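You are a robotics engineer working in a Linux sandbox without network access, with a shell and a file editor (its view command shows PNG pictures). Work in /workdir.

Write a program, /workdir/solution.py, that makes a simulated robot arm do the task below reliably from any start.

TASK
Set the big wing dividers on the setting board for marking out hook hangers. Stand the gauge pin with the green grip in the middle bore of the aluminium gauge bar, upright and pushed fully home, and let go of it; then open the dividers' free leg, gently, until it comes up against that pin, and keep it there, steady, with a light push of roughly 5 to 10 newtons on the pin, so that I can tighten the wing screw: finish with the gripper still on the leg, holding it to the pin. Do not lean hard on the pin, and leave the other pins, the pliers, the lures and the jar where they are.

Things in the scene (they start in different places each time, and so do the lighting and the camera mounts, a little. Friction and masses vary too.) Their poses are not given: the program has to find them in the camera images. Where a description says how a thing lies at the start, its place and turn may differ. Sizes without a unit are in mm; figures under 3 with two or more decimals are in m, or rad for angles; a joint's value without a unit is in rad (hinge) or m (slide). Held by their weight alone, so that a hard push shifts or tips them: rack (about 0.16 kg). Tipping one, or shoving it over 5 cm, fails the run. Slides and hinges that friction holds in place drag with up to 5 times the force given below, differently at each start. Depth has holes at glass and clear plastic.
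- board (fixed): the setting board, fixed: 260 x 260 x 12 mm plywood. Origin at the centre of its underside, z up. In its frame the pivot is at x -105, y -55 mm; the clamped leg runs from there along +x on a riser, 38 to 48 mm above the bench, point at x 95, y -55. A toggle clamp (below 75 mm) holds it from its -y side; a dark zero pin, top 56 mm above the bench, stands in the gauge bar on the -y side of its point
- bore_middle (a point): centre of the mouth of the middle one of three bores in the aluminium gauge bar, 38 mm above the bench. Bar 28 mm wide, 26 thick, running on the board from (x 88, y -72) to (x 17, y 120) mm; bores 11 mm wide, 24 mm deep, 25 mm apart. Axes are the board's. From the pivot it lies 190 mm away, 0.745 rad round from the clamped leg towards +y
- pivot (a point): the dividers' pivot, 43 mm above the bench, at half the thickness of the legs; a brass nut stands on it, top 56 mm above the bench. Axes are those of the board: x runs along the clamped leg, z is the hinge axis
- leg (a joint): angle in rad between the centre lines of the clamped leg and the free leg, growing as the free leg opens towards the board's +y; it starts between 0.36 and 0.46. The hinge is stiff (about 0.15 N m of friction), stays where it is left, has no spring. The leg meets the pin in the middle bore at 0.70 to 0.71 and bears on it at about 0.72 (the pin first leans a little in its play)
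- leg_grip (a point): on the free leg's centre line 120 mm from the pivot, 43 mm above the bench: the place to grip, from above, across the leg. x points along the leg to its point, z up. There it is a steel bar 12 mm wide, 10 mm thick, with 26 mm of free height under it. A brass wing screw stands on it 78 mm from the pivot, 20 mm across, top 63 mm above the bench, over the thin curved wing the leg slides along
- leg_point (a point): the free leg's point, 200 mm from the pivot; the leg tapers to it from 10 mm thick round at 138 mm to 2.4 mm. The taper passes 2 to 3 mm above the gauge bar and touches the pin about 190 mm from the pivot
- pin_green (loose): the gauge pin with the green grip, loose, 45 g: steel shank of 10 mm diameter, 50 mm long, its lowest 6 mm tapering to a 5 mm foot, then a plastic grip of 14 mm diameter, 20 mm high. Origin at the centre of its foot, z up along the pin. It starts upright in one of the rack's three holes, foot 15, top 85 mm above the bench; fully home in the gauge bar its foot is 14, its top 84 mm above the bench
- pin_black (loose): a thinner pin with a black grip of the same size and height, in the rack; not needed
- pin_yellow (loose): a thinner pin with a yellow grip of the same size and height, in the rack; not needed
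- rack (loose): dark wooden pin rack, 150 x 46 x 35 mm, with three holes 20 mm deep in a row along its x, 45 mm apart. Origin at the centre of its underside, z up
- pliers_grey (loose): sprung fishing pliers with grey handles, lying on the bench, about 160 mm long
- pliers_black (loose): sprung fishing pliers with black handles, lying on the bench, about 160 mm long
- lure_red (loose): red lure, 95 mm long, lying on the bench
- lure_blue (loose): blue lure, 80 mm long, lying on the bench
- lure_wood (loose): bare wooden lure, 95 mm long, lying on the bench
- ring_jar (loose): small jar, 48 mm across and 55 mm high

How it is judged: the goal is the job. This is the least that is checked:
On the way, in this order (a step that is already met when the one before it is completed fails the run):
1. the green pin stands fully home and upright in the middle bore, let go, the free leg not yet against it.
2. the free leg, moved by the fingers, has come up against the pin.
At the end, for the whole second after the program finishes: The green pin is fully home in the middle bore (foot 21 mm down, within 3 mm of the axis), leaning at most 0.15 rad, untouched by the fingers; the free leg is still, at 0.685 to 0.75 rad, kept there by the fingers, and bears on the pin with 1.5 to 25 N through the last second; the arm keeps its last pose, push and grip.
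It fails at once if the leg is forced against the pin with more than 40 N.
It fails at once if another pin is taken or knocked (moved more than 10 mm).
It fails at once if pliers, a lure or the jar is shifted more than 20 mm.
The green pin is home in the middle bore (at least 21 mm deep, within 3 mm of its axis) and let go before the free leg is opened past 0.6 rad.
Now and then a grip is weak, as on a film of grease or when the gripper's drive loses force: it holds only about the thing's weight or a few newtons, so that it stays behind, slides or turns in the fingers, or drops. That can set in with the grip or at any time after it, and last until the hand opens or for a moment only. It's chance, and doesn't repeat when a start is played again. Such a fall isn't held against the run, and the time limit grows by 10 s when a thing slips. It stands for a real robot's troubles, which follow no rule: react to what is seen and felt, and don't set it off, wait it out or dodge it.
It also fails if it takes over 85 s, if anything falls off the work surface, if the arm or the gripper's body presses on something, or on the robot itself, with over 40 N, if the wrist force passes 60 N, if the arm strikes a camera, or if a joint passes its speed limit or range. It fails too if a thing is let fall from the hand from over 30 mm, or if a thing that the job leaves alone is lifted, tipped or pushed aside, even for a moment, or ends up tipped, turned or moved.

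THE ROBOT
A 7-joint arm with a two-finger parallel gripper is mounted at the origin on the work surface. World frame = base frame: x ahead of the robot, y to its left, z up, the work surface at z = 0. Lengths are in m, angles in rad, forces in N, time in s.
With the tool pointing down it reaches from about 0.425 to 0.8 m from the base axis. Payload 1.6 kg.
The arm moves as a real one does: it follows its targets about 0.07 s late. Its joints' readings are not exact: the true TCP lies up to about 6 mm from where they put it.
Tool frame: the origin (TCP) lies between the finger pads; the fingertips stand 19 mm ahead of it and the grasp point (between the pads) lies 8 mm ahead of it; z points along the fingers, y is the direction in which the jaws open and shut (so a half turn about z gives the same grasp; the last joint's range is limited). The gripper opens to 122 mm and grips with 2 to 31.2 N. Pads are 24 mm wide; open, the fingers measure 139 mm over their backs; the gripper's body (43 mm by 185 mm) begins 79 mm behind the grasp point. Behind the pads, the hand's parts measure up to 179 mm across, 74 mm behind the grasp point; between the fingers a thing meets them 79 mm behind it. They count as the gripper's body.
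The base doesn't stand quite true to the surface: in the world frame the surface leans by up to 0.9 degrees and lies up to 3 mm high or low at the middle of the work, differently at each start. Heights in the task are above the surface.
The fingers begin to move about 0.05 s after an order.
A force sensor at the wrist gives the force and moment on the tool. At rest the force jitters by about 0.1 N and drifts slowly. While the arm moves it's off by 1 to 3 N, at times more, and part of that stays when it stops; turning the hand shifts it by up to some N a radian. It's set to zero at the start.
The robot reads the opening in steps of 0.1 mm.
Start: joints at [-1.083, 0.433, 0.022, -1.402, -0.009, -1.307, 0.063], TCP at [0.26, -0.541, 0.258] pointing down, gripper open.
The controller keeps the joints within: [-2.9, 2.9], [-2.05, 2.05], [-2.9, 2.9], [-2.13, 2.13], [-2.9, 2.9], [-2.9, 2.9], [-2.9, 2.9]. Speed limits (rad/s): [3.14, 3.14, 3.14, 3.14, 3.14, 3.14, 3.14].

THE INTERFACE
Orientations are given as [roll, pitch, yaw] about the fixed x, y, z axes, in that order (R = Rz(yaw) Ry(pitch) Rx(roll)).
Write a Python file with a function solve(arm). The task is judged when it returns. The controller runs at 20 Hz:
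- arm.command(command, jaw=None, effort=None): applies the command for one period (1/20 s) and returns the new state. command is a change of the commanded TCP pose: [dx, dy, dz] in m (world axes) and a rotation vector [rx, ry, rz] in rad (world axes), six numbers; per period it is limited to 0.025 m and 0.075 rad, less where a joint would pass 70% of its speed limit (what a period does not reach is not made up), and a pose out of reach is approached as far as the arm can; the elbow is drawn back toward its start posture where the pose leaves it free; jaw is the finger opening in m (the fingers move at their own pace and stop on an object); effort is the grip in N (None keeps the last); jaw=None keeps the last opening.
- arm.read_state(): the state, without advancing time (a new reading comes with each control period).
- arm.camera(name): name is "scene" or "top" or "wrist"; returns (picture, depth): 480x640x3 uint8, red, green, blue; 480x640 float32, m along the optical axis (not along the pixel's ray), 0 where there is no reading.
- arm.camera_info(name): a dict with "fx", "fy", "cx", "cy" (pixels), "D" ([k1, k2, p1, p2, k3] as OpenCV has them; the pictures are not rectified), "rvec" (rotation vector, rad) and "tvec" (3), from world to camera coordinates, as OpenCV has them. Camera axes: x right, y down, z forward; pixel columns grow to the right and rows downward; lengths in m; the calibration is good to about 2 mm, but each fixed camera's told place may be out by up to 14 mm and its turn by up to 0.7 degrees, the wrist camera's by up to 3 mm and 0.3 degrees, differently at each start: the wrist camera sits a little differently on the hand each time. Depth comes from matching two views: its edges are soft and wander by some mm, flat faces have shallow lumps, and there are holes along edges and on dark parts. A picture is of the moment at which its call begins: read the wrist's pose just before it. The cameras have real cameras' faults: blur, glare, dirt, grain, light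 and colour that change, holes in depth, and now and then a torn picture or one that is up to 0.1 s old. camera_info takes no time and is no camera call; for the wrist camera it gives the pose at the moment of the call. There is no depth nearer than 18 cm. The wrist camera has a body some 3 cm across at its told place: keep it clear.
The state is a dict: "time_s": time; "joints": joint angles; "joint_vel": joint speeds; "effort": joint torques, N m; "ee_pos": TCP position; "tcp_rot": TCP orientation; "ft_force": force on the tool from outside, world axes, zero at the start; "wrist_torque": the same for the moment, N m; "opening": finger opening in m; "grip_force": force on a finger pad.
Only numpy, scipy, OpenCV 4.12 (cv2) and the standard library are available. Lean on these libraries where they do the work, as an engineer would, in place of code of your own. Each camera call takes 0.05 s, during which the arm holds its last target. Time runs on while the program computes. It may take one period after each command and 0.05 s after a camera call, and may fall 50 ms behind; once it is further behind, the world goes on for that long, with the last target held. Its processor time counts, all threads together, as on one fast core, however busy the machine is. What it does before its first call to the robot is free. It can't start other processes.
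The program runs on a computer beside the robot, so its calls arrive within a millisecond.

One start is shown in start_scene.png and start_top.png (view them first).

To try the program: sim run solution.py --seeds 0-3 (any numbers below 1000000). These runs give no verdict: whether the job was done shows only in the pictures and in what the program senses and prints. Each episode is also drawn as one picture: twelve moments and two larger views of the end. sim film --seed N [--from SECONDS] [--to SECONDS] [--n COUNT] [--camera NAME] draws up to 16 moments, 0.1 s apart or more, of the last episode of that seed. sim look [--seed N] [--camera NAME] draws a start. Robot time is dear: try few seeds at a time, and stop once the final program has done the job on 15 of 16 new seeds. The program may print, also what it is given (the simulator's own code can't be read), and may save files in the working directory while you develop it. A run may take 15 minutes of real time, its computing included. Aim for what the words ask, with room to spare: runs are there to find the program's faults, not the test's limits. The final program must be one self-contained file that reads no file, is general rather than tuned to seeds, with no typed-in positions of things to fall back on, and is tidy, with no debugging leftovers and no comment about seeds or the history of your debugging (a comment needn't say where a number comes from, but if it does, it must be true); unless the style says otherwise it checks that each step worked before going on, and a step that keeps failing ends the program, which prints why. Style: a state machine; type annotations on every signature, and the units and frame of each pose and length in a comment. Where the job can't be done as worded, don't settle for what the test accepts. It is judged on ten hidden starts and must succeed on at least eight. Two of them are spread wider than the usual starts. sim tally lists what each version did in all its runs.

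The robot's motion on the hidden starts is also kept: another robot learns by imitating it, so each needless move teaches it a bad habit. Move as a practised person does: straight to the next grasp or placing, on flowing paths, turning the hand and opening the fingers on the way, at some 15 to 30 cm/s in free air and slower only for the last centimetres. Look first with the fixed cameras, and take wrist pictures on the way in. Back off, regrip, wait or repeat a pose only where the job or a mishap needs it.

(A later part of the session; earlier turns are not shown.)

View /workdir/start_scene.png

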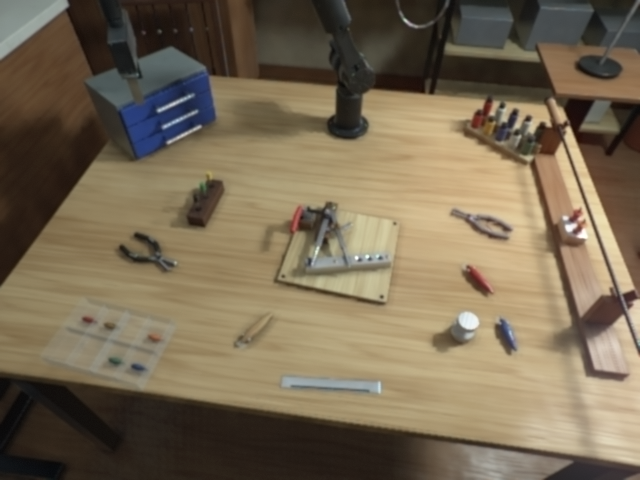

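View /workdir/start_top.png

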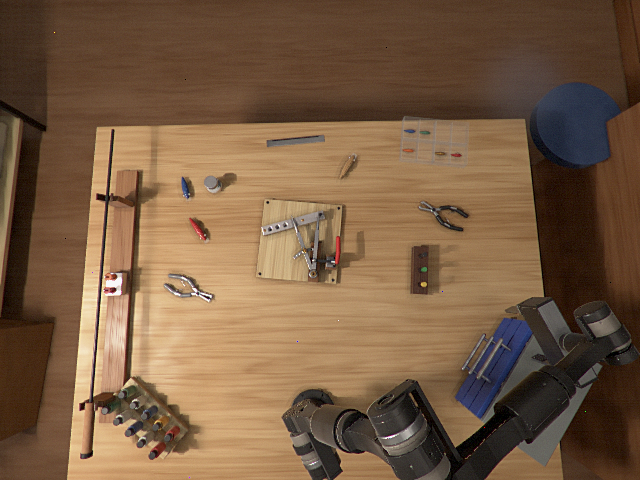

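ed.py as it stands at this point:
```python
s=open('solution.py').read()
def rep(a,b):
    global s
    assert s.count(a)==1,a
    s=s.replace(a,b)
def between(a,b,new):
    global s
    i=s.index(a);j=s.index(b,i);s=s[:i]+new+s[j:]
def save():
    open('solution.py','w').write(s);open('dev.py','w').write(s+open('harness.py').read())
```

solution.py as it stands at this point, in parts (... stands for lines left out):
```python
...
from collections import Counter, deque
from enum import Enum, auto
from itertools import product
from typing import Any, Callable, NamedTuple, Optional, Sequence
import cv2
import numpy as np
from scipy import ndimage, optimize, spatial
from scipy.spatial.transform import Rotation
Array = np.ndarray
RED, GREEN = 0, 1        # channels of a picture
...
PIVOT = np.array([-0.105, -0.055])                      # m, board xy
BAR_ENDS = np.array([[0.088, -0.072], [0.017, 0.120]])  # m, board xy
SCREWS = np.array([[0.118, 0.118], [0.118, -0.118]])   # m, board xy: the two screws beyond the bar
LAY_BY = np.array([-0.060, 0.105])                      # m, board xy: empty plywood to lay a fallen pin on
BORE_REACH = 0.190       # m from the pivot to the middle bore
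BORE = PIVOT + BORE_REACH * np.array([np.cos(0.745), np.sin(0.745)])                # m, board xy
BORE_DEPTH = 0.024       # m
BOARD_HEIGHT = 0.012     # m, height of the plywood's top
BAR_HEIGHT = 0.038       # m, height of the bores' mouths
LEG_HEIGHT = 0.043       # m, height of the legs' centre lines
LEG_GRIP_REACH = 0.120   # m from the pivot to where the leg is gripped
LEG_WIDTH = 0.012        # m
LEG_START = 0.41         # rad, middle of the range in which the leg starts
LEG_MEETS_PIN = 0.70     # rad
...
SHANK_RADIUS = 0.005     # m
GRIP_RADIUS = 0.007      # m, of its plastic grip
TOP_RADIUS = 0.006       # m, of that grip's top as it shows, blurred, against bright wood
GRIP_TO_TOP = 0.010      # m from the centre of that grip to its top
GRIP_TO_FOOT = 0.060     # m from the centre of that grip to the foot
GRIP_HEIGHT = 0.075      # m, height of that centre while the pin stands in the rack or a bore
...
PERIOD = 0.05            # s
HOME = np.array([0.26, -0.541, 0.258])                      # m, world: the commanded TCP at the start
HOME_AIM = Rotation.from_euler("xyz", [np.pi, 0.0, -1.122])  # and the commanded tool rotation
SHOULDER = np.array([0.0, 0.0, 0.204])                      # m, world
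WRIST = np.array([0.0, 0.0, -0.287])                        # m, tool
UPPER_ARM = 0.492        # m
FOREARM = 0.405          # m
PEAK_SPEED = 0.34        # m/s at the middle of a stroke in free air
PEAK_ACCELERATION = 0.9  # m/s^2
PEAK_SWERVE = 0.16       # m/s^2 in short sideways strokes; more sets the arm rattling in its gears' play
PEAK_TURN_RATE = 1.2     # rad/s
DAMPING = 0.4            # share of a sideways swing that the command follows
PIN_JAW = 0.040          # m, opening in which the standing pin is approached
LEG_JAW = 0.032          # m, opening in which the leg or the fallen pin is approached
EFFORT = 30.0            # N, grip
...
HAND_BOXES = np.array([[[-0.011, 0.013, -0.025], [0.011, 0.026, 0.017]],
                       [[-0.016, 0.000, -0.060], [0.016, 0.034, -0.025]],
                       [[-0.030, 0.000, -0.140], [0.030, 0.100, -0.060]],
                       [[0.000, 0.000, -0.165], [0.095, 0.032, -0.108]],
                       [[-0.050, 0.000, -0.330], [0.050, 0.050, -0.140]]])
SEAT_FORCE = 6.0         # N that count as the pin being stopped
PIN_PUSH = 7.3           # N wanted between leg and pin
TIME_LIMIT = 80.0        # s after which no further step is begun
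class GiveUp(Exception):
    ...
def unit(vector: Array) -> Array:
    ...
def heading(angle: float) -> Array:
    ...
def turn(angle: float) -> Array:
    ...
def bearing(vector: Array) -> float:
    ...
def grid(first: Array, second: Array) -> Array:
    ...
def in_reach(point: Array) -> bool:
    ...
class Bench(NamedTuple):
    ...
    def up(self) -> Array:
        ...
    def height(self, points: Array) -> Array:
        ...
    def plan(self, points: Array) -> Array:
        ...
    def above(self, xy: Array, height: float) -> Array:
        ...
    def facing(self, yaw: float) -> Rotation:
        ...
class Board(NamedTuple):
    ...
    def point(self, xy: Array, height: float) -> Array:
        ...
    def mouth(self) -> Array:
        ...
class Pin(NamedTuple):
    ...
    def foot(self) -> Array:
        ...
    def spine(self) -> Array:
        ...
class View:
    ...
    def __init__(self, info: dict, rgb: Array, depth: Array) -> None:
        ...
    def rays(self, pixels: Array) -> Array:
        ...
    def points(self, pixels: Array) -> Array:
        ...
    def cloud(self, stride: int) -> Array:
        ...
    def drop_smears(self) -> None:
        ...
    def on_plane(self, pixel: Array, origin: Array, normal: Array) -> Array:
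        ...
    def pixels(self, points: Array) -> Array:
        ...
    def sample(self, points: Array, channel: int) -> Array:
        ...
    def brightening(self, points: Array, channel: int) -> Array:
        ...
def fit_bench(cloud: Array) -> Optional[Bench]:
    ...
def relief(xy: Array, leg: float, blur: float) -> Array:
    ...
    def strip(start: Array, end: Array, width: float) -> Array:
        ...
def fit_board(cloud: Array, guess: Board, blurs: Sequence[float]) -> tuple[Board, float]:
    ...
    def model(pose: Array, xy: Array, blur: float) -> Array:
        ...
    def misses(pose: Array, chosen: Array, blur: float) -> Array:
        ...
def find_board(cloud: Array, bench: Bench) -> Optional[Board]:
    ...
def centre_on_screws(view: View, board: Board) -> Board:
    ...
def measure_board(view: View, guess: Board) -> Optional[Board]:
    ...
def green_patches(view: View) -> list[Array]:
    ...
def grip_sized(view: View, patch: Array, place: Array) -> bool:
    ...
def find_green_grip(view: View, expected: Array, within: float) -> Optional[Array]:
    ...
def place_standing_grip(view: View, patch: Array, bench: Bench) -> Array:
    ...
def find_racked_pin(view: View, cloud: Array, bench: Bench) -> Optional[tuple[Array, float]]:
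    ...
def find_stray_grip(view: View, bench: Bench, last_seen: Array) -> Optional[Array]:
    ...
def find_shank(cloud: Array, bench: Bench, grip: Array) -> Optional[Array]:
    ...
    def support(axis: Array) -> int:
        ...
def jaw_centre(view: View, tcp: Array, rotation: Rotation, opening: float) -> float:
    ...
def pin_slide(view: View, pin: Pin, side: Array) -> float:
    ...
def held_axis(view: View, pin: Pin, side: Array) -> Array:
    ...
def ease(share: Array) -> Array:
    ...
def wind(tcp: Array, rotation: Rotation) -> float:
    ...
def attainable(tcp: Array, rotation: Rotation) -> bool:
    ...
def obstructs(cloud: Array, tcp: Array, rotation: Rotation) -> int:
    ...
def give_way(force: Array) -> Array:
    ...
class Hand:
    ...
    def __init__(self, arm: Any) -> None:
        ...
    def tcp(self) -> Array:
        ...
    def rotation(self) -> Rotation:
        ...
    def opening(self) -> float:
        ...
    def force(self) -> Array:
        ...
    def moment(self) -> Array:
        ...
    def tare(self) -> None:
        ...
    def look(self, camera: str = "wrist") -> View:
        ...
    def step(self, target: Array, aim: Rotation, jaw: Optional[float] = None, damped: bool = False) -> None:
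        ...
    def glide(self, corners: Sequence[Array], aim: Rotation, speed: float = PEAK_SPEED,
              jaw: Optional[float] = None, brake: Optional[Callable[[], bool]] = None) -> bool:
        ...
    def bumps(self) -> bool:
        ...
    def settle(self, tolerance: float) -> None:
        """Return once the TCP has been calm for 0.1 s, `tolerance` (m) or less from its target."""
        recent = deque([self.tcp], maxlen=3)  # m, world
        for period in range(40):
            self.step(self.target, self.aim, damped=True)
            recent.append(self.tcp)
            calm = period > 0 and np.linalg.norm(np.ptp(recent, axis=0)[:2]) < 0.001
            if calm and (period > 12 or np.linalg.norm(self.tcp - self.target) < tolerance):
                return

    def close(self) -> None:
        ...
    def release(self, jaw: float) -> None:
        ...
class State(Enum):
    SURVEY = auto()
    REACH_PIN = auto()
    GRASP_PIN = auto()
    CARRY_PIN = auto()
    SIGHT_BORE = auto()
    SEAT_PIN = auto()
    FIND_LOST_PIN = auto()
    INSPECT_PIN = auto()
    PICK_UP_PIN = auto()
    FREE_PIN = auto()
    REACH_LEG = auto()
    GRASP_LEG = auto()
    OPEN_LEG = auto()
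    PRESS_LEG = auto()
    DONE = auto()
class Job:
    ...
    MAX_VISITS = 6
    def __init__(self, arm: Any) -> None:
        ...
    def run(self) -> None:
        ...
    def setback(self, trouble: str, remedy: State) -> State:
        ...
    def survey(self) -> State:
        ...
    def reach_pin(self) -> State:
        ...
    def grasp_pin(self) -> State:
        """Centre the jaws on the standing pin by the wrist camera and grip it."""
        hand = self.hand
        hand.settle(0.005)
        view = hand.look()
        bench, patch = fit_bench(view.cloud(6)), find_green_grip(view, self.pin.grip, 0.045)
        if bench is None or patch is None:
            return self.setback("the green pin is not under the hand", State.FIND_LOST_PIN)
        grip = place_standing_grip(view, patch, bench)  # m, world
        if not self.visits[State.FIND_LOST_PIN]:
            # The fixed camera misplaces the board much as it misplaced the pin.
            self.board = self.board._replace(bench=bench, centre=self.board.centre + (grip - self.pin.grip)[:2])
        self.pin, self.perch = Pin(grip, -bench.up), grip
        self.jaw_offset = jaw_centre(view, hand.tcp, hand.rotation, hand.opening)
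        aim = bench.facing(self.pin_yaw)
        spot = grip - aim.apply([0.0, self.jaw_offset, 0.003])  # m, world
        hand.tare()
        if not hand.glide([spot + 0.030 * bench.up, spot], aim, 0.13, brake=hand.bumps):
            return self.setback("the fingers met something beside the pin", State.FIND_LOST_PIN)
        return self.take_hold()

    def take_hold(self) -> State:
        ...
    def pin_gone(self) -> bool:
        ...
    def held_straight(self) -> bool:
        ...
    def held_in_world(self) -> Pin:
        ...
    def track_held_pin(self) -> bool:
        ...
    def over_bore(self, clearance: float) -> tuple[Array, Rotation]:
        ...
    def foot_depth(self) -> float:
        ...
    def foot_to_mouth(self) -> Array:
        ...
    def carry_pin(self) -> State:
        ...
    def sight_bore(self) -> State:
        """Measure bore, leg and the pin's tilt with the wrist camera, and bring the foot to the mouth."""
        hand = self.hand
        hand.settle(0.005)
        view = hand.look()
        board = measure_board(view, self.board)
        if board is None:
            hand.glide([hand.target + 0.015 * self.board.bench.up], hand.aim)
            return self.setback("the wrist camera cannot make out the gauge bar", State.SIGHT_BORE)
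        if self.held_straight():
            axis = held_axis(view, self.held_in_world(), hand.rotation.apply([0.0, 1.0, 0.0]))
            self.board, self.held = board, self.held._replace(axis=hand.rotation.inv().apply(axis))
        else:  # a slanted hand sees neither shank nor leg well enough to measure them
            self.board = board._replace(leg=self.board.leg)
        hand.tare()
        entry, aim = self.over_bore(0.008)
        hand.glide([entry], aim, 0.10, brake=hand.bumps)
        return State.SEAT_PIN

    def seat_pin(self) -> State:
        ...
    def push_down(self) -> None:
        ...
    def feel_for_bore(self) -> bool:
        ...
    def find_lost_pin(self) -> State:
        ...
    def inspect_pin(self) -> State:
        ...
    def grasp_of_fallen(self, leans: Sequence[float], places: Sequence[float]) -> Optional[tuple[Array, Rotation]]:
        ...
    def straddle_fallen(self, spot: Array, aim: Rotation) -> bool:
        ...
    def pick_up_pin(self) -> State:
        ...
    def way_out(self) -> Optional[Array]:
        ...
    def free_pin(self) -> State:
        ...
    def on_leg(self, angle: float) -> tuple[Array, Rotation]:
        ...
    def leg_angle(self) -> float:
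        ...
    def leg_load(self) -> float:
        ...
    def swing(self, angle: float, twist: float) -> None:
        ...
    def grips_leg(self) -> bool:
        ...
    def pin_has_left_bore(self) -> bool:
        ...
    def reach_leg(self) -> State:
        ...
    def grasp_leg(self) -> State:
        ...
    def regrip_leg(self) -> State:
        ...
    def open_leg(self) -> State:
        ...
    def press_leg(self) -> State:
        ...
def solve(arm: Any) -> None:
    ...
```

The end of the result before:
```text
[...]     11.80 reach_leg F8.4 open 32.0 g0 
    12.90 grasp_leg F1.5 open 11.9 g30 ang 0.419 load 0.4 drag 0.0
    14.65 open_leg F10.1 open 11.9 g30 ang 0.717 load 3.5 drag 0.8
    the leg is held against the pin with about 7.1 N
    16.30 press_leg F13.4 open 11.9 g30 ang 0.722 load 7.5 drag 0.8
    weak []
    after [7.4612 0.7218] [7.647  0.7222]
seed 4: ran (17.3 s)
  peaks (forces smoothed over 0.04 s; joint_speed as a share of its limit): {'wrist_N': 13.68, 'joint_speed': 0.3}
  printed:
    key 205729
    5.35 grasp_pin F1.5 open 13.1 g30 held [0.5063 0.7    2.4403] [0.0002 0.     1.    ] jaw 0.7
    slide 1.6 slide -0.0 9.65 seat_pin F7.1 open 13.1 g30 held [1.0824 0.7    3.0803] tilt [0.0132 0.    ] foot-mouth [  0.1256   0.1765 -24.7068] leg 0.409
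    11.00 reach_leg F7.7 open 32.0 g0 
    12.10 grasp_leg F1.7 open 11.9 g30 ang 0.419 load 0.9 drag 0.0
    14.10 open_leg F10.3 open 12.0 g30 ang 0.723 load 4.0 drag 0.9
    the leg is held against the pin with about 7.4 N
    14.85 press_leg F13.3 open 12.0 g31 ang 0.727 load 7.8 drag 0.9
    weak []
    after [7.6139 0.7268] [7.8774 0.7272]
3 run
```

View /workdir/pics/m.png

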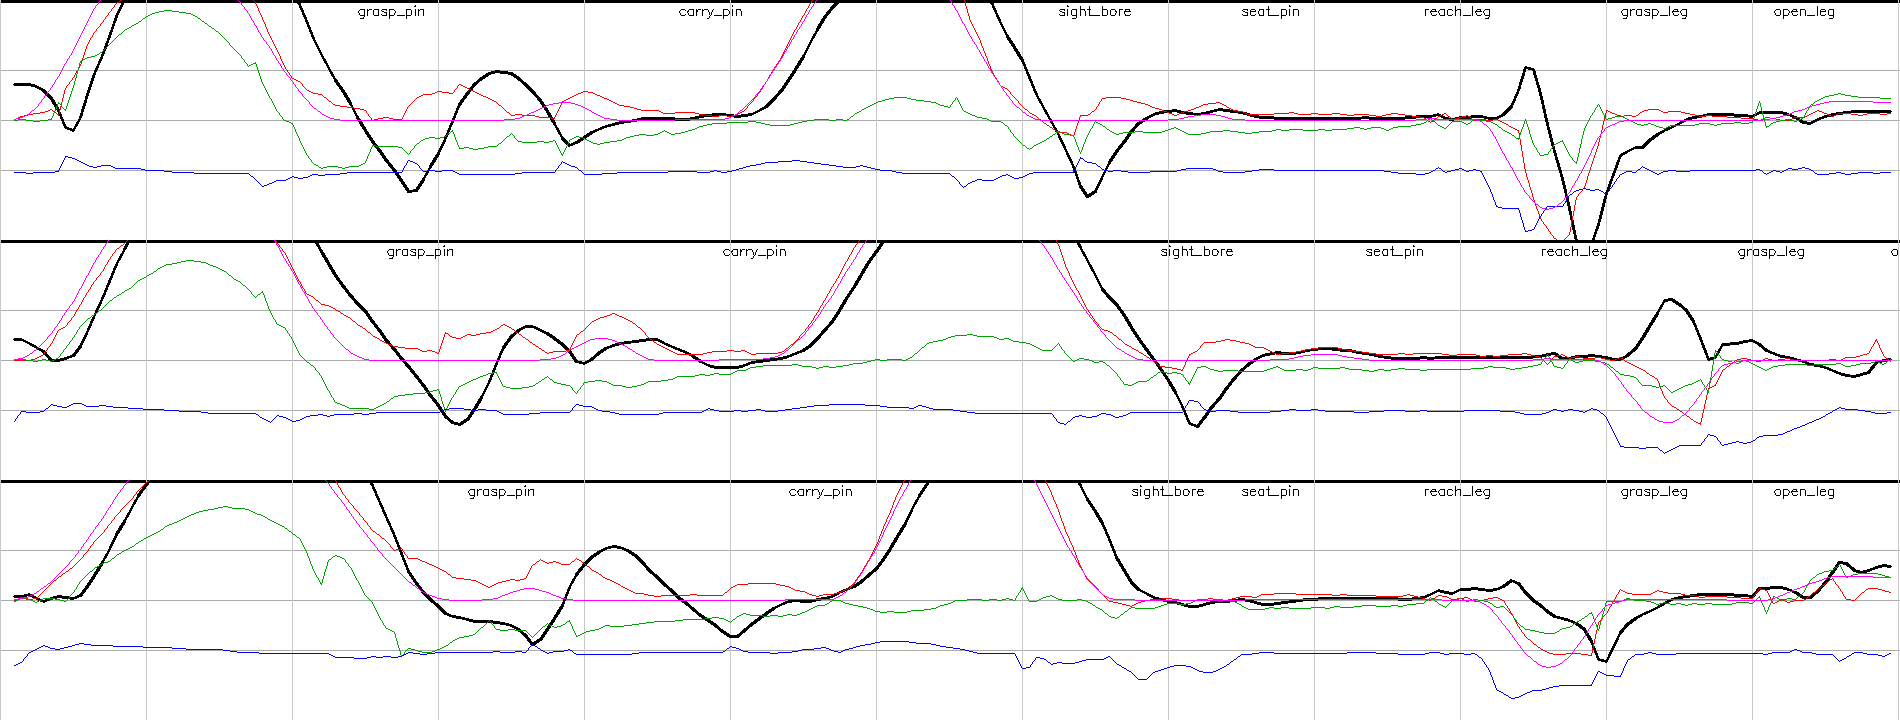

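```bash
cd /workdir; python3 - <<'E'
from ed import *
rep("[:2]) < 0.001\n","[:2]) < 0.4 * tolerance\n")
rep("hand.settle(0.005)\n        view = hand.look()\n        bench, patch","hand.settle(0.007)\n        view = hand.look()\n        bench, patch")
save()
E
(cat dev.py inj.py; echo "DROP=32;WEAK=0") > dev2.py; sim run dev2.py --seeds 21; (cat dev.py inj.py; echo "DROP=11;WEAK=1") > dev2.py; sim run dev2.py --seeds 18;  sim run dev.py --seeds 26-29 | grep -v picture; sed -n '1,/^class Job/p' solution.py; awk 'length>120' solution.py
```

```text
seed 21: ran (40.53 s, 0.38 s of it while the program computed)
  peaks (forces smoothed over 0.04 s; joint_speed as a share of its limit): {'wrist_N': 12.28, 'joint_speed': 0.42}
  printed:
    key 252967
    3.65 grasp_pin F2.3 open 13.2 g30 held [0.959  0.7    1.9249] [0.0005 0.     1.    ] jaw 0.7
    the pin slipped out of the fingers; going to FIND_LOST_PIN
    6.10 find_lost_pin F0.9 open 32.0 g0 
    the fallen pin's grip is hemmed in; going to FREE_PIN
    7.40 pick_up_pin F0.0 open 32.0 g0 held [0.959  0.7    1.9249] [0.0005 0.     1.    ] jaw 0.7
    14.68 find_lost_pin F4.2 open 32.0 g0 
    23.12 pick_up_pin F5.2 open 13.1 g33 held [-5.0878  0.7    13.1205] [0.7109 0.     0.7033] jaw 0.7
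    28.68 carry_pin F6.2 open 13.1 g29 
    30.62 seat_pin F7.4 open 13.1 g29 held [-5.0878  0.7    13.1205] tilt [0.7109 0.    ] foot-mouth [ -0.4577   3.7959 -24.4094] leg 0.407
    33.77 reach_leg F7.3 open 32.0 g0 
    34.88 grasp_leg F3.7 open 11.9 g30 ang 0.451 load 2.1 drag 0.0
    37.08 open_leg F8.5 open 12.1 g31 ang 0.746 load 6.3 drag 3.5
    the leg is held against the pin with about 7.7 N
    38.08 press_leg F11.8 open 12.4 g31 ang 0.750 load 9.5 drag 3.5
    weak [('find_lost_pin', 5.6, 0.0)]
    after [9.4287 0.7498] [9.61   0.7502]
seed 21 drawn, picture: /workdir/pics/film_51_21.png
1 run
seed 18: ran (23.45 s)
  peaks (forces smoothed over 0.04 s; joint_speed as a share of its limit): {'wrist_N': 8.93, 'joint_speed': 0.24}
  printed:
    key 237508
    3.30 grasp_pin F1.6 open 13.1 g30 held [1.3645 1.2    1.7444] [0.0015 0.     1.    ] jaw 1.2
    the pin slipped out of the fingers; going to FIND_LOST_PIN
    4.70 find_lost_pin F2.3 open 32.0 g0 
    8.55 grasp_pin F2.2 open 13.8 g29 held [0.483  1.2    2.4563] [-0.001 -0.     1.   ] jaw 1.2
    slide -0.4 slide -0.0 13.80 seat_pin F6.4 open 13.6 g29 held [0.3391 1.2    2.2963] tilt [-0.0126  0.0971] foot-mouth [  1.3438   0.747  -23.886 ] leg 0.455
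    15.15 reach_leg F7.6 open 32.0 g0 
    16.25 grasp_leg F3.0 open 11.9 g30 ang 0.460 load 1.4 drag 0.0
    the grip on the leg gave way; going to GRASP_LEG
    18.20 open_leg F5.3 open 27.9 g1 ang 0.782 load 1.0 drag 1.9
    19.45 grasp_leg F2.9 open 11.9 g30 ang 0.716 load -0.9 drag 1.9
    20.10 open_leg F6.7 open 12.0 g30 ang 0.719 load 4.4 drag 1.9
    the leg is held against the pin with about 7.8 N
    21.00 press_leg F8.4 open 12.3 g31 ang 0.724 load 8.7 drag 1.9
    weak [('find_lost_pin', 4.2, 0.0), ('open_leg', 16.6, 2.0), ('open_leg', 17.0, 2.0), ('open_leg', 17.4, 2.0), ('open_leg', 17.8, 2.0)]
    after [8.6047 0.7239] [8.8374 0.7243]
seed 18 drawn, picture: /workdir/pics/film_52_18.png
1 run
seed 26: ran (17.25 s)
  peaks (forces smoothed over 0.04 s; joint_speed as a share of its limit): {'wrist_N': 12.71, 'joint_speed': 0.16}
  printed:
    key 251987
    4.75 grasp_pin F1.4 open 13.1 g30 held [1.0115 0.2    1.9991] [0.0013 0.     1.    ] jaw 0.2
    slide 1.2 slide -0.0 9.70 seat_pin F7.7 open 13.1 g30 held [1.4442 0.2    2.4791] tilt [ 0.0144 -0.    ] foot-mouth [  0.0227   0.1584 -24.7067] leg 0.439
    11.05 reach_leg F8.2 open 32.0 g0 
    12.15 grasp_leg F3.6 open 11.9 g30 ang 0.439 load 1.0 drag 0.0
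    13.70 open_leg F10.5 open 11.9 g30 ang 0.710 load 5.2 drag 2.3
    the leg is held against the pin with about 7.3 N
    14.80 press_leg F12.6 open 11.9 g30 ang 0.714 load 8.5 drag 2.3
    weak []
    after [8.6212 0.7137] [8.7722 0.7139]
seed 27: ran (16.4 s)
  peaks (forces smoothed over 0.04 s; joint_speed as a share of its limit): {'wrist_N': 13.11, 'joint_speed': 0.17}
  printed:
    key 352231
    4.40 grasp_pin F1.6 open 13.1 g30 held [1.3635 2.4    1.5096] [0.002 0.    1.   ] jaw 2.4
    slide 5.2 slide -0.0 8.55 seat_pin F7.6 open 13.2 g30 held [3.1679 2.4    3.7096] tilt [-0.0107  0.    ] foot-mouth [  0.3044   1.0474 -22.0724] leg 0.447
    9.90 reach_leg F8.0 open 32.0 g0 
    11.00 grasp_leg F5.1 open 11.9 g30 ang 0.466 load -0.6 drag 0.0
    12.55 open_leg F10.1 open 12.0 g31 ang 0.730 load 6.6 drag 3.3
    the leg is held against the pin with about 7.2 N
    13.95 press_leg F14.2 open 12.1 g31 ang 0.732 load 8.9 drag 3.3
    weak [('carry_pin', 5.5, 16.8)]
    after [8.7706 0.7322] [8.9674 0.7326]
seed 28: ran (16.45 s)
  peaks (forces smoothed over 0.04 s; joint_speed as a share of its limit): {'wrist_N': 9.85, 'joint_speed': 0.29}
  printed:
    key 132204
    4.35 grasp_pin F2.0 open 13.1 g30 held [ 0.8418 -0.7     1.9823] [0.0011 0.     1.    ] jaw -0.7
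    slide -0.4 slide -0.0 8.40 seat_pin F6.8 open 13.1 g30 held [ 0.6977 -0.7     1.8223] tilt [ 0.0116 -0.    ] foot-mouth [  0.2952   0.9238 -23.8835] leg 0.355
    9.85 reach_leg F8.2 open 32.0 g0 
    10.95 grasp_leg F4.1 open 11.9 g30 ang 0.372 load 1.4 drag 0.0
    13.05 open_leg F11.1 open 12.0 g30 ang 0.727 load 6.3 drag 3.5
    the leg is held against the pin with about 7.3 N
    14.00 press_leg F9.5 open 12.1 g31 ang 0.731 load 9.1 drag 3.5
    weak []
    after [9.0253 0.7306] [9.205 0.731]
seed 29: ran (16.2 s, 0.05 s of it while the program computed)
  peaks (forces smoothed over 0.04 s; joint_speed as a share of its limit): {'wrist_N': 11.24, 'joint_speed': 0.17}
  printed:
    key 47481
    3.65 grasp_pin F1.6 open 13.2 g30 held [0.4555 1.1    2.4193] [-0. -0.  1.] jaw 1.1
    slide 1.2 slide 0.4 8.55 seat_pin F7.8 open 13.2 g30 held [1.031  1.1    3.0593] tilt [-0.0026  0.    ] foot-mouth [  0.5956   0.0162 -24.7264] leg 0.363
    9.90 reach_leg F8.6 open 32.0 g0 
    11.00 grasp_leg F3.4 open 11.9 g30 ang 0.378 load 1.2 drag 0.0
    12.95 open_leg F9.0 open 11.9 g30 ang 0.716 load 6.3 drag 3.7
    the leg is held against the pin with about 7.6 N
    13.75 press_leg F11.1 open 12.0 g30 ang 0.719 load 9.5 drag 3.7
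    weak []
    after [9.4305 0.7192] [9.5996 0.7196]
4 run
"""Stand the green gauge pin in the middle bore, then hold the dividers' free leg against it.

Units are m, rad, s and N throughout. Frames:
  world  the robot's base frame, z up.
  tool   origin at the TCP, z along the fingers, y across the jaws, wrist camera on the +x side.
  board  origin under the board's centre, x along the clamped leg, z normal to the bench.
A "height" is a distance in m above the bench, whose plane is measured by the cameras.
"""
from collections import Counter, deque
from enum import Enum, auto
from itertools import product
from typing import Any, Callable, NamedTuple, Optional, Sequence

import cv2
import numpy as np
from scipy import ndimage, optimize, spatial
from scipy.spatial.transform import Rotation

Array = np.ndarray
RED, GREEN = 0, 1        # channels of a picture

# Board and dividers.
PIVOT = np.array([-0.105, -0.055])                      # m, board xy
BAR_ENDS = np.array([[0.088, -0.072], [0.017, 0.120]])  # m, board xy
SCREWS = np.array([[0.118, 0.118], [0.118, -0.118]])   # m, board xy: the two screws beyond the bar
LAY_BY = np.array([-0.060, 0.105])                      # m, board xy: empty plywood to lay a fallen pin on
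BORE_REACH = 0.190       # m from the pivot to the middle bore
BORE = PIVOT + BORE_REACH * np.array([np.cos(0.745), np.sin(0.745)])                # m, board xy
BORE_DEPTH = 0.024       # m
BOARD_HEIGHT = 0.012     # m, height of the plywood's top
BAR_HEIGHT = 0.038       # m, height of the bores' mouths
LEG_HEIGHT = 0.043       # m, height of the legs' centre lines
LEG_GRIP_REACH = 0.120   # m from the pivot to where the leg is gripped
LEG_WIDTH = 0.012        # m
LEG_START = 0.41         # rad, middle of the range in which the leg starts
LEG_MEETS_PIN = 0.70     # rad

# Green pin.
SHANK_RADIUS = 0.005     # m
GRIP_RADIUS = 0.007      # m, of its plastic grip
TOP_RADIUS = 0.006       # m, of that grip's top as it shows, blurred, against bright wood
GRIP_TO_TOP = 0.010      # m from the centre of that grip to its top
GRIP_TO_FOOT = 0.060     # m from the centre of that grip to the foot
GRIP_HEIGHT = 0.075      # m, height of that centre while the pin stands in the rack or a bore

# Robot.
PERIOD = 0.05            # s
HOME = np.array([0.26, -0.541, 0.258])                      # m, world: the commanded TCP at the start
HOME_AIM = Rotation.from_euler("xyz", [np.pi, 0.0, -1.122])  # and the commanded tool rotation
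SHOULDER = np.array([0.0, 0.0, 0.204])                      # m, world
WRIST = np.array([0.0, 0.0, -0.287])                        # m, tool
UPPER_ARM = 0.492        # m
FOREARM = 0.405          # m
PEAK_SPEED = 0.34        # m/s at the middle of a stroke in free air
PEAK_ACCELERATION = 0.9  # m/s^2
PEAK_SWERVE = 0.16       # m/s^2 in short sideways strokes; more sets the arm rattling in its gears' play
PEAK_TURN_RATE = 1.2     # rad/s
DAMPING = 0.4            # share of a sideways swing that the command follows
PIN_JAW = 0.040          # m, opening in which the standing pin is approached
LEG_JAW = 0.032          # m, opening in which the leg or the fallen pin is approached
EFFORT = 30.0            # N, grip
# Boxes (m, tool x, |y|, z; least and greatest corner) round fingers at LEG_JAW, body, camera and wrist.
HAND_BOXES = np.array([[[-0.011, 0.013, -0.025], [0.011, 0.026, 0.017]],
                       [[-0.016, 0.000, -0.060], [0.016, 0.034, -0.025]],
                       [[-0.030, 0.000, -0.140], [0.030, 0.100, -0.060]],
                       [[0.000, 0.000, -0.165], [0.095, 0.032, -0.108]],
                       [[-0.050, 0.000, -0.330], [0.050, 0.050, -0.140]]])

SEAT_FORCE = 6.0         # N that count as the pin being stopped
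PIN_PUSH = 7.3           # N wanted between leg and pin
TIME_LIMIT = 80.0        # s after which no further step is begun


class GiveUp(Exception):
    """The job cannot go on; the message says why."""


# ---------------------------------------------------------------- geometry

def unit(vector: Array) -> Array:
    return vector / np.linalg.norm(vector)


def heading(angle: float) -> Array:
    """Unit xy vector at `angle` (rad) from x."""
    return np.array([np.cos(angle), np.sin(angle)])


def turn(angle: float) -> Array:
    """2 x 2 matrix of a turn by `angle` (rad)."""
    return np.column_stack([heading(angle), heading(angle + np.pi / 2)])


def bearing(vector: Array) -> float:
    """Angle (rad) of a vector's xy part from x."""
    return float(np.arctan2(vector[1], vector[0]))


def grid(first: Array, second: Array) -> Array:
    """All pairs of two coordinates, shaped (len(first), len(second), 2)."""
    return np.stack(np.meshgrid(first, second, indexing="ij"), axis=-1)


def in_reach(point: Array) -> bool:
    """Whether a point (m, world) lies in the part of the bench that the hand can work on."""
    return bool(point[0] > 0.22 and 0.33 < np.linalg.norm(point[:2]) < 0.87)


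class Bench(NamedTuple):
    """The bench's plane in the world frame: z = slope . xy + level (m)."""
    slope: Array
    level: float

    @property
    def up(self) -> Array:
        """Unit normal, world."""
        return unit(np.append(-self.slope, 1.0))

    def height(self, points: Array) -> Array:
        """Heights (m) of world points (m)."""
        return points[..., 2] - points[..., :2] @ self.slope - self.level

    def plan(self, points: Array) -> Array:
        """World xy (m) of the spots on the bench under world points (m)."""
        return points[..., :2] - np.multiply.outer(self.height(points), self.up[:2])

    def above(self, xy: Array, height: float) -> Array:
        """World points (m) at `height` (m) over the bench's spots at world `xy` (m)."""
        z = np.asarray(xy @ self.slope + self.level)
        return np.concatenate([xy, z[..., None]], axis=-1) + height * self.up

    def facing(self, yaw: float) -> Rotation:
        """Tool-to-world rotation with the fingers square to the bench and tool x at `yaw` (rad)."""
        side = unit(np.cross(-self.up, np.append(heading(yaw), 0.0)))
        return Rotation.from_matrix(np.column_stack([np.cross(side, -self.up), side, -self.up]))


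class Board(NamedTuple):
    """The board's pose and the opening of the dividers."""
    bench: Bench
    centre: Array  # m, world xy
    yaw: float     # rad, board x from world x
    leg: float     # rad, free leg from board x

    def point(self, xy: Array, height: float) -> Array:
        """World points (m) for board `xy` (m) at `height` (m)."""
        return self.bench.above(self.centre + xy @ turn(self.yaw).T, height)

    @property
    def mouth(self) -> Array:
        """Centre of the middle bore's mouth (m, world)."""
        return self.point(BORE, BAR_HEIGHT)


class Pin(NamedTuple):
    """The green pin's pose, in the frame named where it is kept."""
    grip: Array  # m, centre of the plastic grip
    axis: Array  # unit vector from the grip towards the foot

    @property
    def foot(self) -> Array:
        """Centre of the foot (m)."""
        return self.grip + GRIP_TO_FOOT * self.axis

    @property
    def spine(self) -> Array:
        """Points (m) along the axis from top to foot."""
        return self.grip + np.outer(np.linspace(-GRIP_TO_TOP, GRIP_TO_FOOT, 15), self.axis)


# ---------------------------------------------------------------- seeing

class View:
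    """A picture with its depth (m) and the pose of its camera."""

    def __init__(self, info: dict, rgb: Array, depth: Array) -> None:
        self.rgb, self.depth = rgb, depth
        self.matrix = np.array([[info["fx"], 0, info["cx"]], [0, info["fy"], info["cy"]], [0, 0, 1.0]])
        self.distortion = np.asarray(info["D"], float)
        self.rotation = Rotation.from_rotvec(info["rvec"]).as_matrix()  # world to camera
        self.eye = -self.rotation.T @ np.asarray(info["tvec"], float)   # m, world

    def rays(self, pixels: Array) -> Array:
        """World directions of pixels (column, row), scaled to unit depth."""
        flat = np.asarray(pixels, float).reshape(-1, 1, 2)
        if not len(flat):
            return np.zeros((0, 3))
        xy = cv2.undistortPoints(flat, self.matrix, self.distortion).reshape(-1, 2)
        return np.column_stack([xy, np.ones(len(xy))]) @ self.rotation

    def points(self, pixels: Array) -> Array:
        """World points (m) of those whole pixels (column, row) that have depth."""
        depth = self.depth[pixels[:, 1], pixels[:, 0]]
        return self.eye + self.rays(pixels[depth > 0]) * depth[depth > 0, None]

    def cloud(self, stride: int) -> Array:
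        """World points (m) of every `stride`-th row and column."""
        rows, columns = self.depth.shape
        return self.points(grid(np.arange(0, columns, stride), np.arange(0, rows, stride)).reshape(-1, 2))

    def drop_smears(self) -> None:
        """Forget the depth that is smeared across steps, where it belongs to neither surface."""
        square = np.ones((3, 3), np.uint8)
        nearest = cv2.erode(np.where(self.depth > 0, self.depth, np.float32(9.0)), square)  # m
        self.depth = np.where(cv2.dilate(self.depth, square) - nearest < 0.010, self.depth, np.float32(0.0))

    def on_plane(self, pixel: Array, origin: Array, normal: Array) -> Array:
< truncated lines 304-466 >
...]), expected - view.eye)) < within]
    return max(fitting, key=len, default=None)


def place_standing_grip(view: View, patch: Array, bench: Bench) -> Array:
    """Centre (m, world) of the standing pin's grip whose outline has the same centroid as `patch`."""
    centroid, level = patch.mean(axis=0), bench.above(np.zeros(2), GRIP_HEIGHT)
    ring = bench.plan(view.on_plane(centroid, level, bench.up)) + GRIP_RADIUS * heading(np.arange(0.0, 6.28, 0.2)).T
    rims = np.vstack([bench.above(ring, GRIP_HEIGHT + end) for end in (-GRIP_TO_TOP, GRIP_TO_TOP)])  # m, world
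    outline = cv2.moments(cv2.convexHull(view.pixels(rims)))
    return view.on_plane(2 * centroid - np.array([outline["m10"], outline["m01"]]) / outline["m00"], level, bench.up)


def find_racked_pin(view: View, cloud: Array, bench: Bench) -> Optional[tuple[Array, float]]:
    """From a fixed camera: the green grip's centre (m, world) and the yaw (rad, world) of its rack."""
    raised = bench.plan(cloud[np.abs(bench.height(cloud) - 0.035) < 0.008])
    for patch in sorted(green_patches(view), key=len, reverse=True):
        grip = view.on_plane(patch.mean(axis=0), bench.above(np.zeros(2), GRIP_HEIGHT), bench.up)
        heights = bench.height(view.points(patch))
        rack = raised[np.linalg.norm(raised - grip[:2], axis=1) < 0.07]
        if in_reach(grip) and len(rack) > 25 and (not len(heights) or 0.03 < np.median(heights) < 0.11):
            row = np.linalg.eigh(np.cov(rack.T))[1][:, 1]
            return grip, bearing(row if row[0] > 0 else -row)
    return None


def find_stray_grip(view: View, bench: Bench, last_seen: Array) -> Optional[Array]:
    """Centre (m, world) of the green grip, at whatever height, nearest to `last_seen` (m, world)."""
    found = []
    for patch in green_patches(view):
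        points = view.points(patch)
        if len(points) < 3:
            continue
        height = max(np.percentile(bench.height(points), 85) - GRIP_RADIUS, GRIP_RADIUS)  # m
        grip = view.on_plane(patch.mean(axis=0), bench.above(np.zeros(2), height), bench.up)
        if in_reach(grip) and height < 0.11 and grip_sized(view, patch, grip):
            found.append(grip)
    return min(found, key=lambda grip: np.linalg.norm(grip - last_seen), default=None)


def find_shank(cloud: Array, bench: Bench, grip: Array) -> Optional[Array]:
    """Unit direction (world) in which the shank of the fallen pin leaves its `grip` (m, world)."""
    distance = np.linalg.norm(cloud - grip, axis=1)  # m
    offsets = cloud[(distance > 0.012) & (distance < 0.056) & (bench.height(cloud) > 0.003)] - grip  # m, world axes
    offsets = offsets[::len(offsets) // 2500 + 1]

    def support(axis: Array) -> int:
        """Points on the upper side of a shank along `axis`, less those just outside it."""
        along = offsets @ axis
        radial = offsets - np.outer(along, axis)
        gap = np.linalg.norm(radial[(along > 0.012) & (radial @ bench.up > 0.001)], axis=1) - SHANK_RADIUS  # m
        return int(np.sum(np.abs(gap) < 0.0013) - np.sum((gap > 0.002) & (gap < 0.006)))

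    angles, axis = np.zeros(2), np.zeros(3)  # rad: bearing and elevation
    for spread, step in (((np.pi, 0.9), 0.07), ((0.08, 0.08), 0.01)):
        trials = angles + grid(*(np.arange(-half, half, step) for half in spread)).reshape(-1, 2)
        axes = np.column_stack([(heading(trials[:, 0]) * np.cos(trials[:, 1])).T, np.sin(trials[:, 1])])
        best = np.argmax([support(trial) for trial in axes])
        angles, axis = trials[best], axes[best]
    return axis if support(axis) >= 25 else None


def jaw_centre(view: View, tcp: Array, rotation: Rotation, opening: float) -> float:
    """Tool y (m) at which a wrist view shows the middle between the two dark pads."""
    across = np.arange(-0.006, 0.006, 0.0002)  # m, tool y from where a pad's edge should show
    edges = []
    for side in (-1, 1):
        yz = grid(side * (opening / 2 + 0.0018) + across, np.linspace(-0.025, 0.0, 20))  # m, tool
        front = np.insert(yz, 0, 0.012, axis=-1) @ rotation.as_matrix().T + tcp          # m, world
        edges.append(side * view.brightening(front, GREEN))
    pairs = np.minimum.outer(*edges) * (np.abs(np.subtract.outer(across, across)) < 0.002)
    first, second = np.unravel_index(np.argmax(pairs * np.add.outer(*edges).clip(0.0)), pairs.shape)
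    return float(across[first] + across[second]) / 2 if pairs.max() > 0.01 else 0.0


def pin_slide(view: View, pin: Pin, side: Array) -> float:
    """How far (m) the held pin is seen to be moved towards its foot from `pin` (world).

    In the hand's shadow the grip's colour is unsure, so this goes by the far edge of its top,
    dark against the wood between the pads. `side` is tool y in the world frame.
    """
    slides = np.arange(-0.016, 0.016, 0.0004)  # m
    edge = pin.grip - GRIP_TO_TOP * pin.axis - TOP_RADIUS * np.cross(side, pin.axis)  # m, world
    darkening = -view.brightening(edge + grid(slides, np.linspace(-0.002, 0.002, 7)) @ [pin.axis, side], RED)
    return float(slides[np.argmax(darkening)]) if darkening.max() > 0.025 else 0.0


def held_axis(view: View, pin: Pin, side: Array) -> Array:
    """The held pin's unit axis (world), given its expected pose `pin` and tool y as `side` (both world).

    This goes by the lower part of the shank, where that is far enough from the camera to have depth.
    """
    column, row = view.pixels(pin.foot).astype(int).clip(40, 430)
    window = grid(np.arange(column - 25, column + 25), np.arange(row - 40, row + 40)).reshape(-1, 2)
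    axes = np.array([pin.axis, side, np.cross(side, pin.axis)])
    local = (view.points(window) - pin.grip) @ axes.T  # m from the grip: along, aside, towards the camera
    shank = local[(np.abs(local - [0.040, 0.0, 0.0]) < [0.015, 0.014, 0.022]).all(axis=1)]
    if len(shank) < 20:
        return pin.axis
    along, aside, ahead = np.median(shank, axis=0)  # m
    aside *= abs(aside) > 0.003  # the pads keep the pin square unless it is wedged well askew
    return unit(np.array([along, aside, ahead - 0.86 * SHANK_RADIUS]) @ axes)


# ---------------------------------------------------------------- moving

def ease(share: Array) -> Array:
    """Minimum-jerk progress, 0 to 1, at a share of a stroke's duration."""
    share = np.clip(share, 0.0, 1.0)
    return share ** 3 * (10.0 - 15.0 * share + 6.0 * share ** 2)


def wind(tcp: Array, rotation: Rotation) -> float:
    """How far (rad) the hand at `tcp` (m, world) is turned from facing away from the base."""
    side = rotation.apply([0.0, 1.0, 0.0])
    return bearing(side[:2] @ turn(bearing(tcp) - np.pi / 2))


def attainable(tcp: Array, rotation: Rotation) -> bool:
    """Whether the joints stay well in range, and the wrist bent downwards, with the tool at `tcp` (m, world)."""
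    wrist = tcp + rotation.apply(WRIST) - SHOULDER  # m, world axes
    stretch = np.linalg.norm(wrist)                 # m
    if not 0.47 < stretch < 0.86 or abs(wind(tcp, rotation)) > 2.1:
        return False
    droop = (np.arccos((stretch ** 2 + FOREARM ** 2 - UPPER_ARM ** 2) / (2 * stretch * FOREARM))
             - np.arcsin(wrist[2] / stretch))  # rad of the forearm below level
    underside = -np.append(np.sin(droop) * unit(wrist[:2]), np.cos(droop))
    return bool(rotation.apply([0.0, 0.0, 1.0]) @ underside > 0.2)


def obstructs(cloud: Array, tcp: Array, rotation: Rotation) -> int:
    """How many world points (m) the hand would touch at `tcp` (m, world)."""
    local = rotation.inv().apply(cloud - tcp)  # m, tool
    local[:, 1] = np.abs(local[:, 1])
    return sum(int(((local > least) & (local < greatest)).all(axis=1).sum()) for least, greatest in HAND_BOXES)


def give_way(force: Array) -> Array:
    """The step (m) by which the hand yields to a sideways force (N), in the same frame."""
    size = np.linalg.norm(force)
    return force / (size + 1e-9) * np.clip(0.00012 * (size - 1.5), 0.0, 0.0008)


class Hand:
    """The gripper: its readings, its wrist camera and its motion in the world frame."""

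    def __init__(self, arm: Any) -> None:
        self.arm = arm
        self.state = arm.read_state()
        self.target, self.aim = HOME, HOME_AIM                        # commanded TCP (m, world) and rotation
        self.due = HOME                                               # m, world: where the lagging TCP should be
        self.cushion = np.zeros(3)                                    # m, world: damping added to the target
        self.wrenches: deque[Array] = deque([np.zeros(6)], maxlen=3)  # N and N m, world axes
        self.zero = np.zeros(6)                                       # N and N m, world axes

    @property
    def tcp(self) -> Array:
        """Measured TCP (m, world)."""
        return np.array(self.state["ee_pos"], float)

    @property
    def rotation(self) -> Rotation:
        """Measured tool-to-world rotation."""
        return Rotation.from_euler("xyz", self.state["tcp_rot"])

    @property
    def opening(self) -> float:
        """Gap between the pads (m)."""
        return float(self.state["opening"])

    @property
    def force(self) -> Array:
        """Force on the tool since the last tare (N, world axes)."""
        return (self.wrenches[-1] - self.zero)[:3]

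    @property
    def moment(self) -> Array:
        """Moment on the tool since the last tare (N m, world axes)."""
        return (self.wrenches[-1] - self.zero)[3:]

    def tare(self) -> None:
        self.zero = np.mean(self.wrenches, axis=0)

    def look(self, camera: str = "wrist") -> View:
        self.state = self.arm.read_state()
        info = self.arm.camera_info(camera)
        return View(info, *self.arm.camera(camera))

    def step(self, target: Array, aim: Rotation, jaw: Optional[float] = None, damped: bool = False) -> None:
        """One period towards `target` (m, world) and `aim`, with the jaws going to `jaw` (m).

        The arm rattles sideways in the play of its gears. If `damped`, the command goes part of
        the way with each swing, which softens the rebound.
        """
        sideways = np.append(heading(bearing(self.tcp) + np.pi / 2), 0.0)
        swing = np.clip((self.tcp - self.due) @ sideways, -0.01, 0.01)  # m
        cushion = DAMPING * swing * sideways if damped else 0.7 * self.cushion  # m, world
        change = np.concatenate([target - self.target + cushion - self.cushion, (aim * self.aim.inv()).as_rotvec()])
        self.due, self.cushion = self.target, cushion
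        self.state = self.arm.command(change, jaw=jaw, effort=EFFORT)
        self.wrenches.append(np.concatenate([self.state["ft_force"], self.state["wrist_torque"]]))
        self.target, self.aim = target, aim
        if np.linalg.norm(self.force) > 35.0:
            raise GiveUp("the hand ran into something")
        if np.linalg.norm(self.target - self.tcp) > 0.08:
            raise GiveUp("the arm cannot follow its path")

    def glide(self, corners: Sequence[Array], aim: Rotation, speed: float = PEAK_SPEED,
              jaw: Optional[float] = None, brake: Optional[Callable[[], bool]] = None) -> bool:
        """Flow past `corners` (m, world) in overlapping strokes that peak at `speed` (m/s).

        The hand turns to `aim` during the widest stroke. Gives False if `brake` called for an early stop.
        """
        strokes = np.diff([self.target, *corners], axis=0)  # m, world
        lengths = np.linalg.norm(strokes, axis=1)           # m
        widths = np.linalg.norm(strokes[:, :2], axis=1)     # m
        widest = int(np.argmax(widths))
        # The turn about the vertical goes the way round that keeps the last joint in range.
        start = self.aim
        yaw = wind(corners[-1], aim) + bearing(corners[-1]) - wind(self.target, start) - bearing(self.target)  # rad
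        tilt = ((Rotation.from_euler("z", yaw) * start).inv() * aim).as_rotvec()                         # rad, tool
        spans = np.maximum(1.875 * lengths / speed, np.sqrt(5.8 * lengths / PEAK_ACCELERATION)).clip(0.3)  # s
        spans = np.maximum(spans, np.sqrt(5.8 * np.minimum(widths, 0.025) / PEAK_SWERVE))
        spans[widest] = max(spans[widest], 1.875 * np.hypot(yaw, 2 * np.linalg.norm(tilt)) / PEAK_TURN_RATE)
        begins = np.append(0.0, np.cumsum(spans[:-1] - np.minimum(0.6 * spans[:-1], 0.85 * spans[1:])))  # s
        for now in np.arange(PERIOD, (begins + spans).max() + PERIOD / 2, PERIOD):
            done = ease((now - begins) / spans)
            stride = corners[-1] - (1.0 - done) @ strokes - self.target  # m, world
            turned = Rotation.from_euler("z", done[widest] * yaw) * start * Rotation.from_rotvec(done[widest] * tilt)
            self.step(self.target + stride, turned, jaw, damped=True)
            if brake is not None and brake():
                for fading in (0.75, 0.5, 0.25) if not self.bumps() else (-1.0,):
                    self.step(self.target + fading * stride, self.aim)
                return False
        return True

    def bumps(self) -> bool:
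        """Whether something pushes the hand up."""
        return bool(self.force[2] > SEAT_FORCE)

    def settle(self, tolerance: float) -> None:
        """Return once the TCP has been calm for 0.1 s, `tolerance` (m) or less from its target."""
        recent = deque([self.tcp], maxlen=3)  # m, world
        for period in range(40):
            self.step(self.target, self.aim, damped=True)
            recent.append(self.tcp)
            calm = period > 0 and np.linalg.norm(np.ptp(recent, axis=0)[:2]) < 0.4 * tolerance
            if calm and (period > 12 or np.linalg.norm(self.tcp - self.target) < tolerance):
                return

    def close(self) -> None:
        """Shut the jaws until they stop, yielding sideways to what they meet."""
        self.tare()
        for period in range(30):
            before = self.opening
            self.step(self.target + give_way(self.force * [1, 1, 0]), self.aim, 0.0, damped=True)
            if period >= 4 and before - self.opening < 0.0002:
                return

    def release(self, jaw: float) -> None:
        """Take any push off what is held, start opening to `jaw` (m) and return once the pads are clear."""
        strain = self.target - self.tcp if np.linalg.norm(self.force) > 4.0 else np.zeros(3)  # m, world
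        for period in range(20):
            self.step(self.target - strain * (0.5 if period < 2 else 0.0), self.aim, jaw)
            if period >= 2 and self.opening > jaw - 0.008:
                return
        raise GiveUp("the jaws do not open")


# ---------------------------------------------------------------- the job

class State(Enum):
    SURVEY = auto()
    REACH_PIN = auto()
    GRASP_PIN = auto()
    CARRY_PIN = auto()
    SIGHT_BORE = auto()
    SEAT_PIN = auto()
    FIND_LOST_PIN = auto()
    INSPECT_PIN = auto()
    PICK_UP_PIN = auto()
    FREE_PIN = auto()
    REACH_LEG = auto()
    GRASP_LEG = auto()
    OPEN_LEG = auto()
    PRESS_LEG = auto()
    DONE = auto()


class Job:
```

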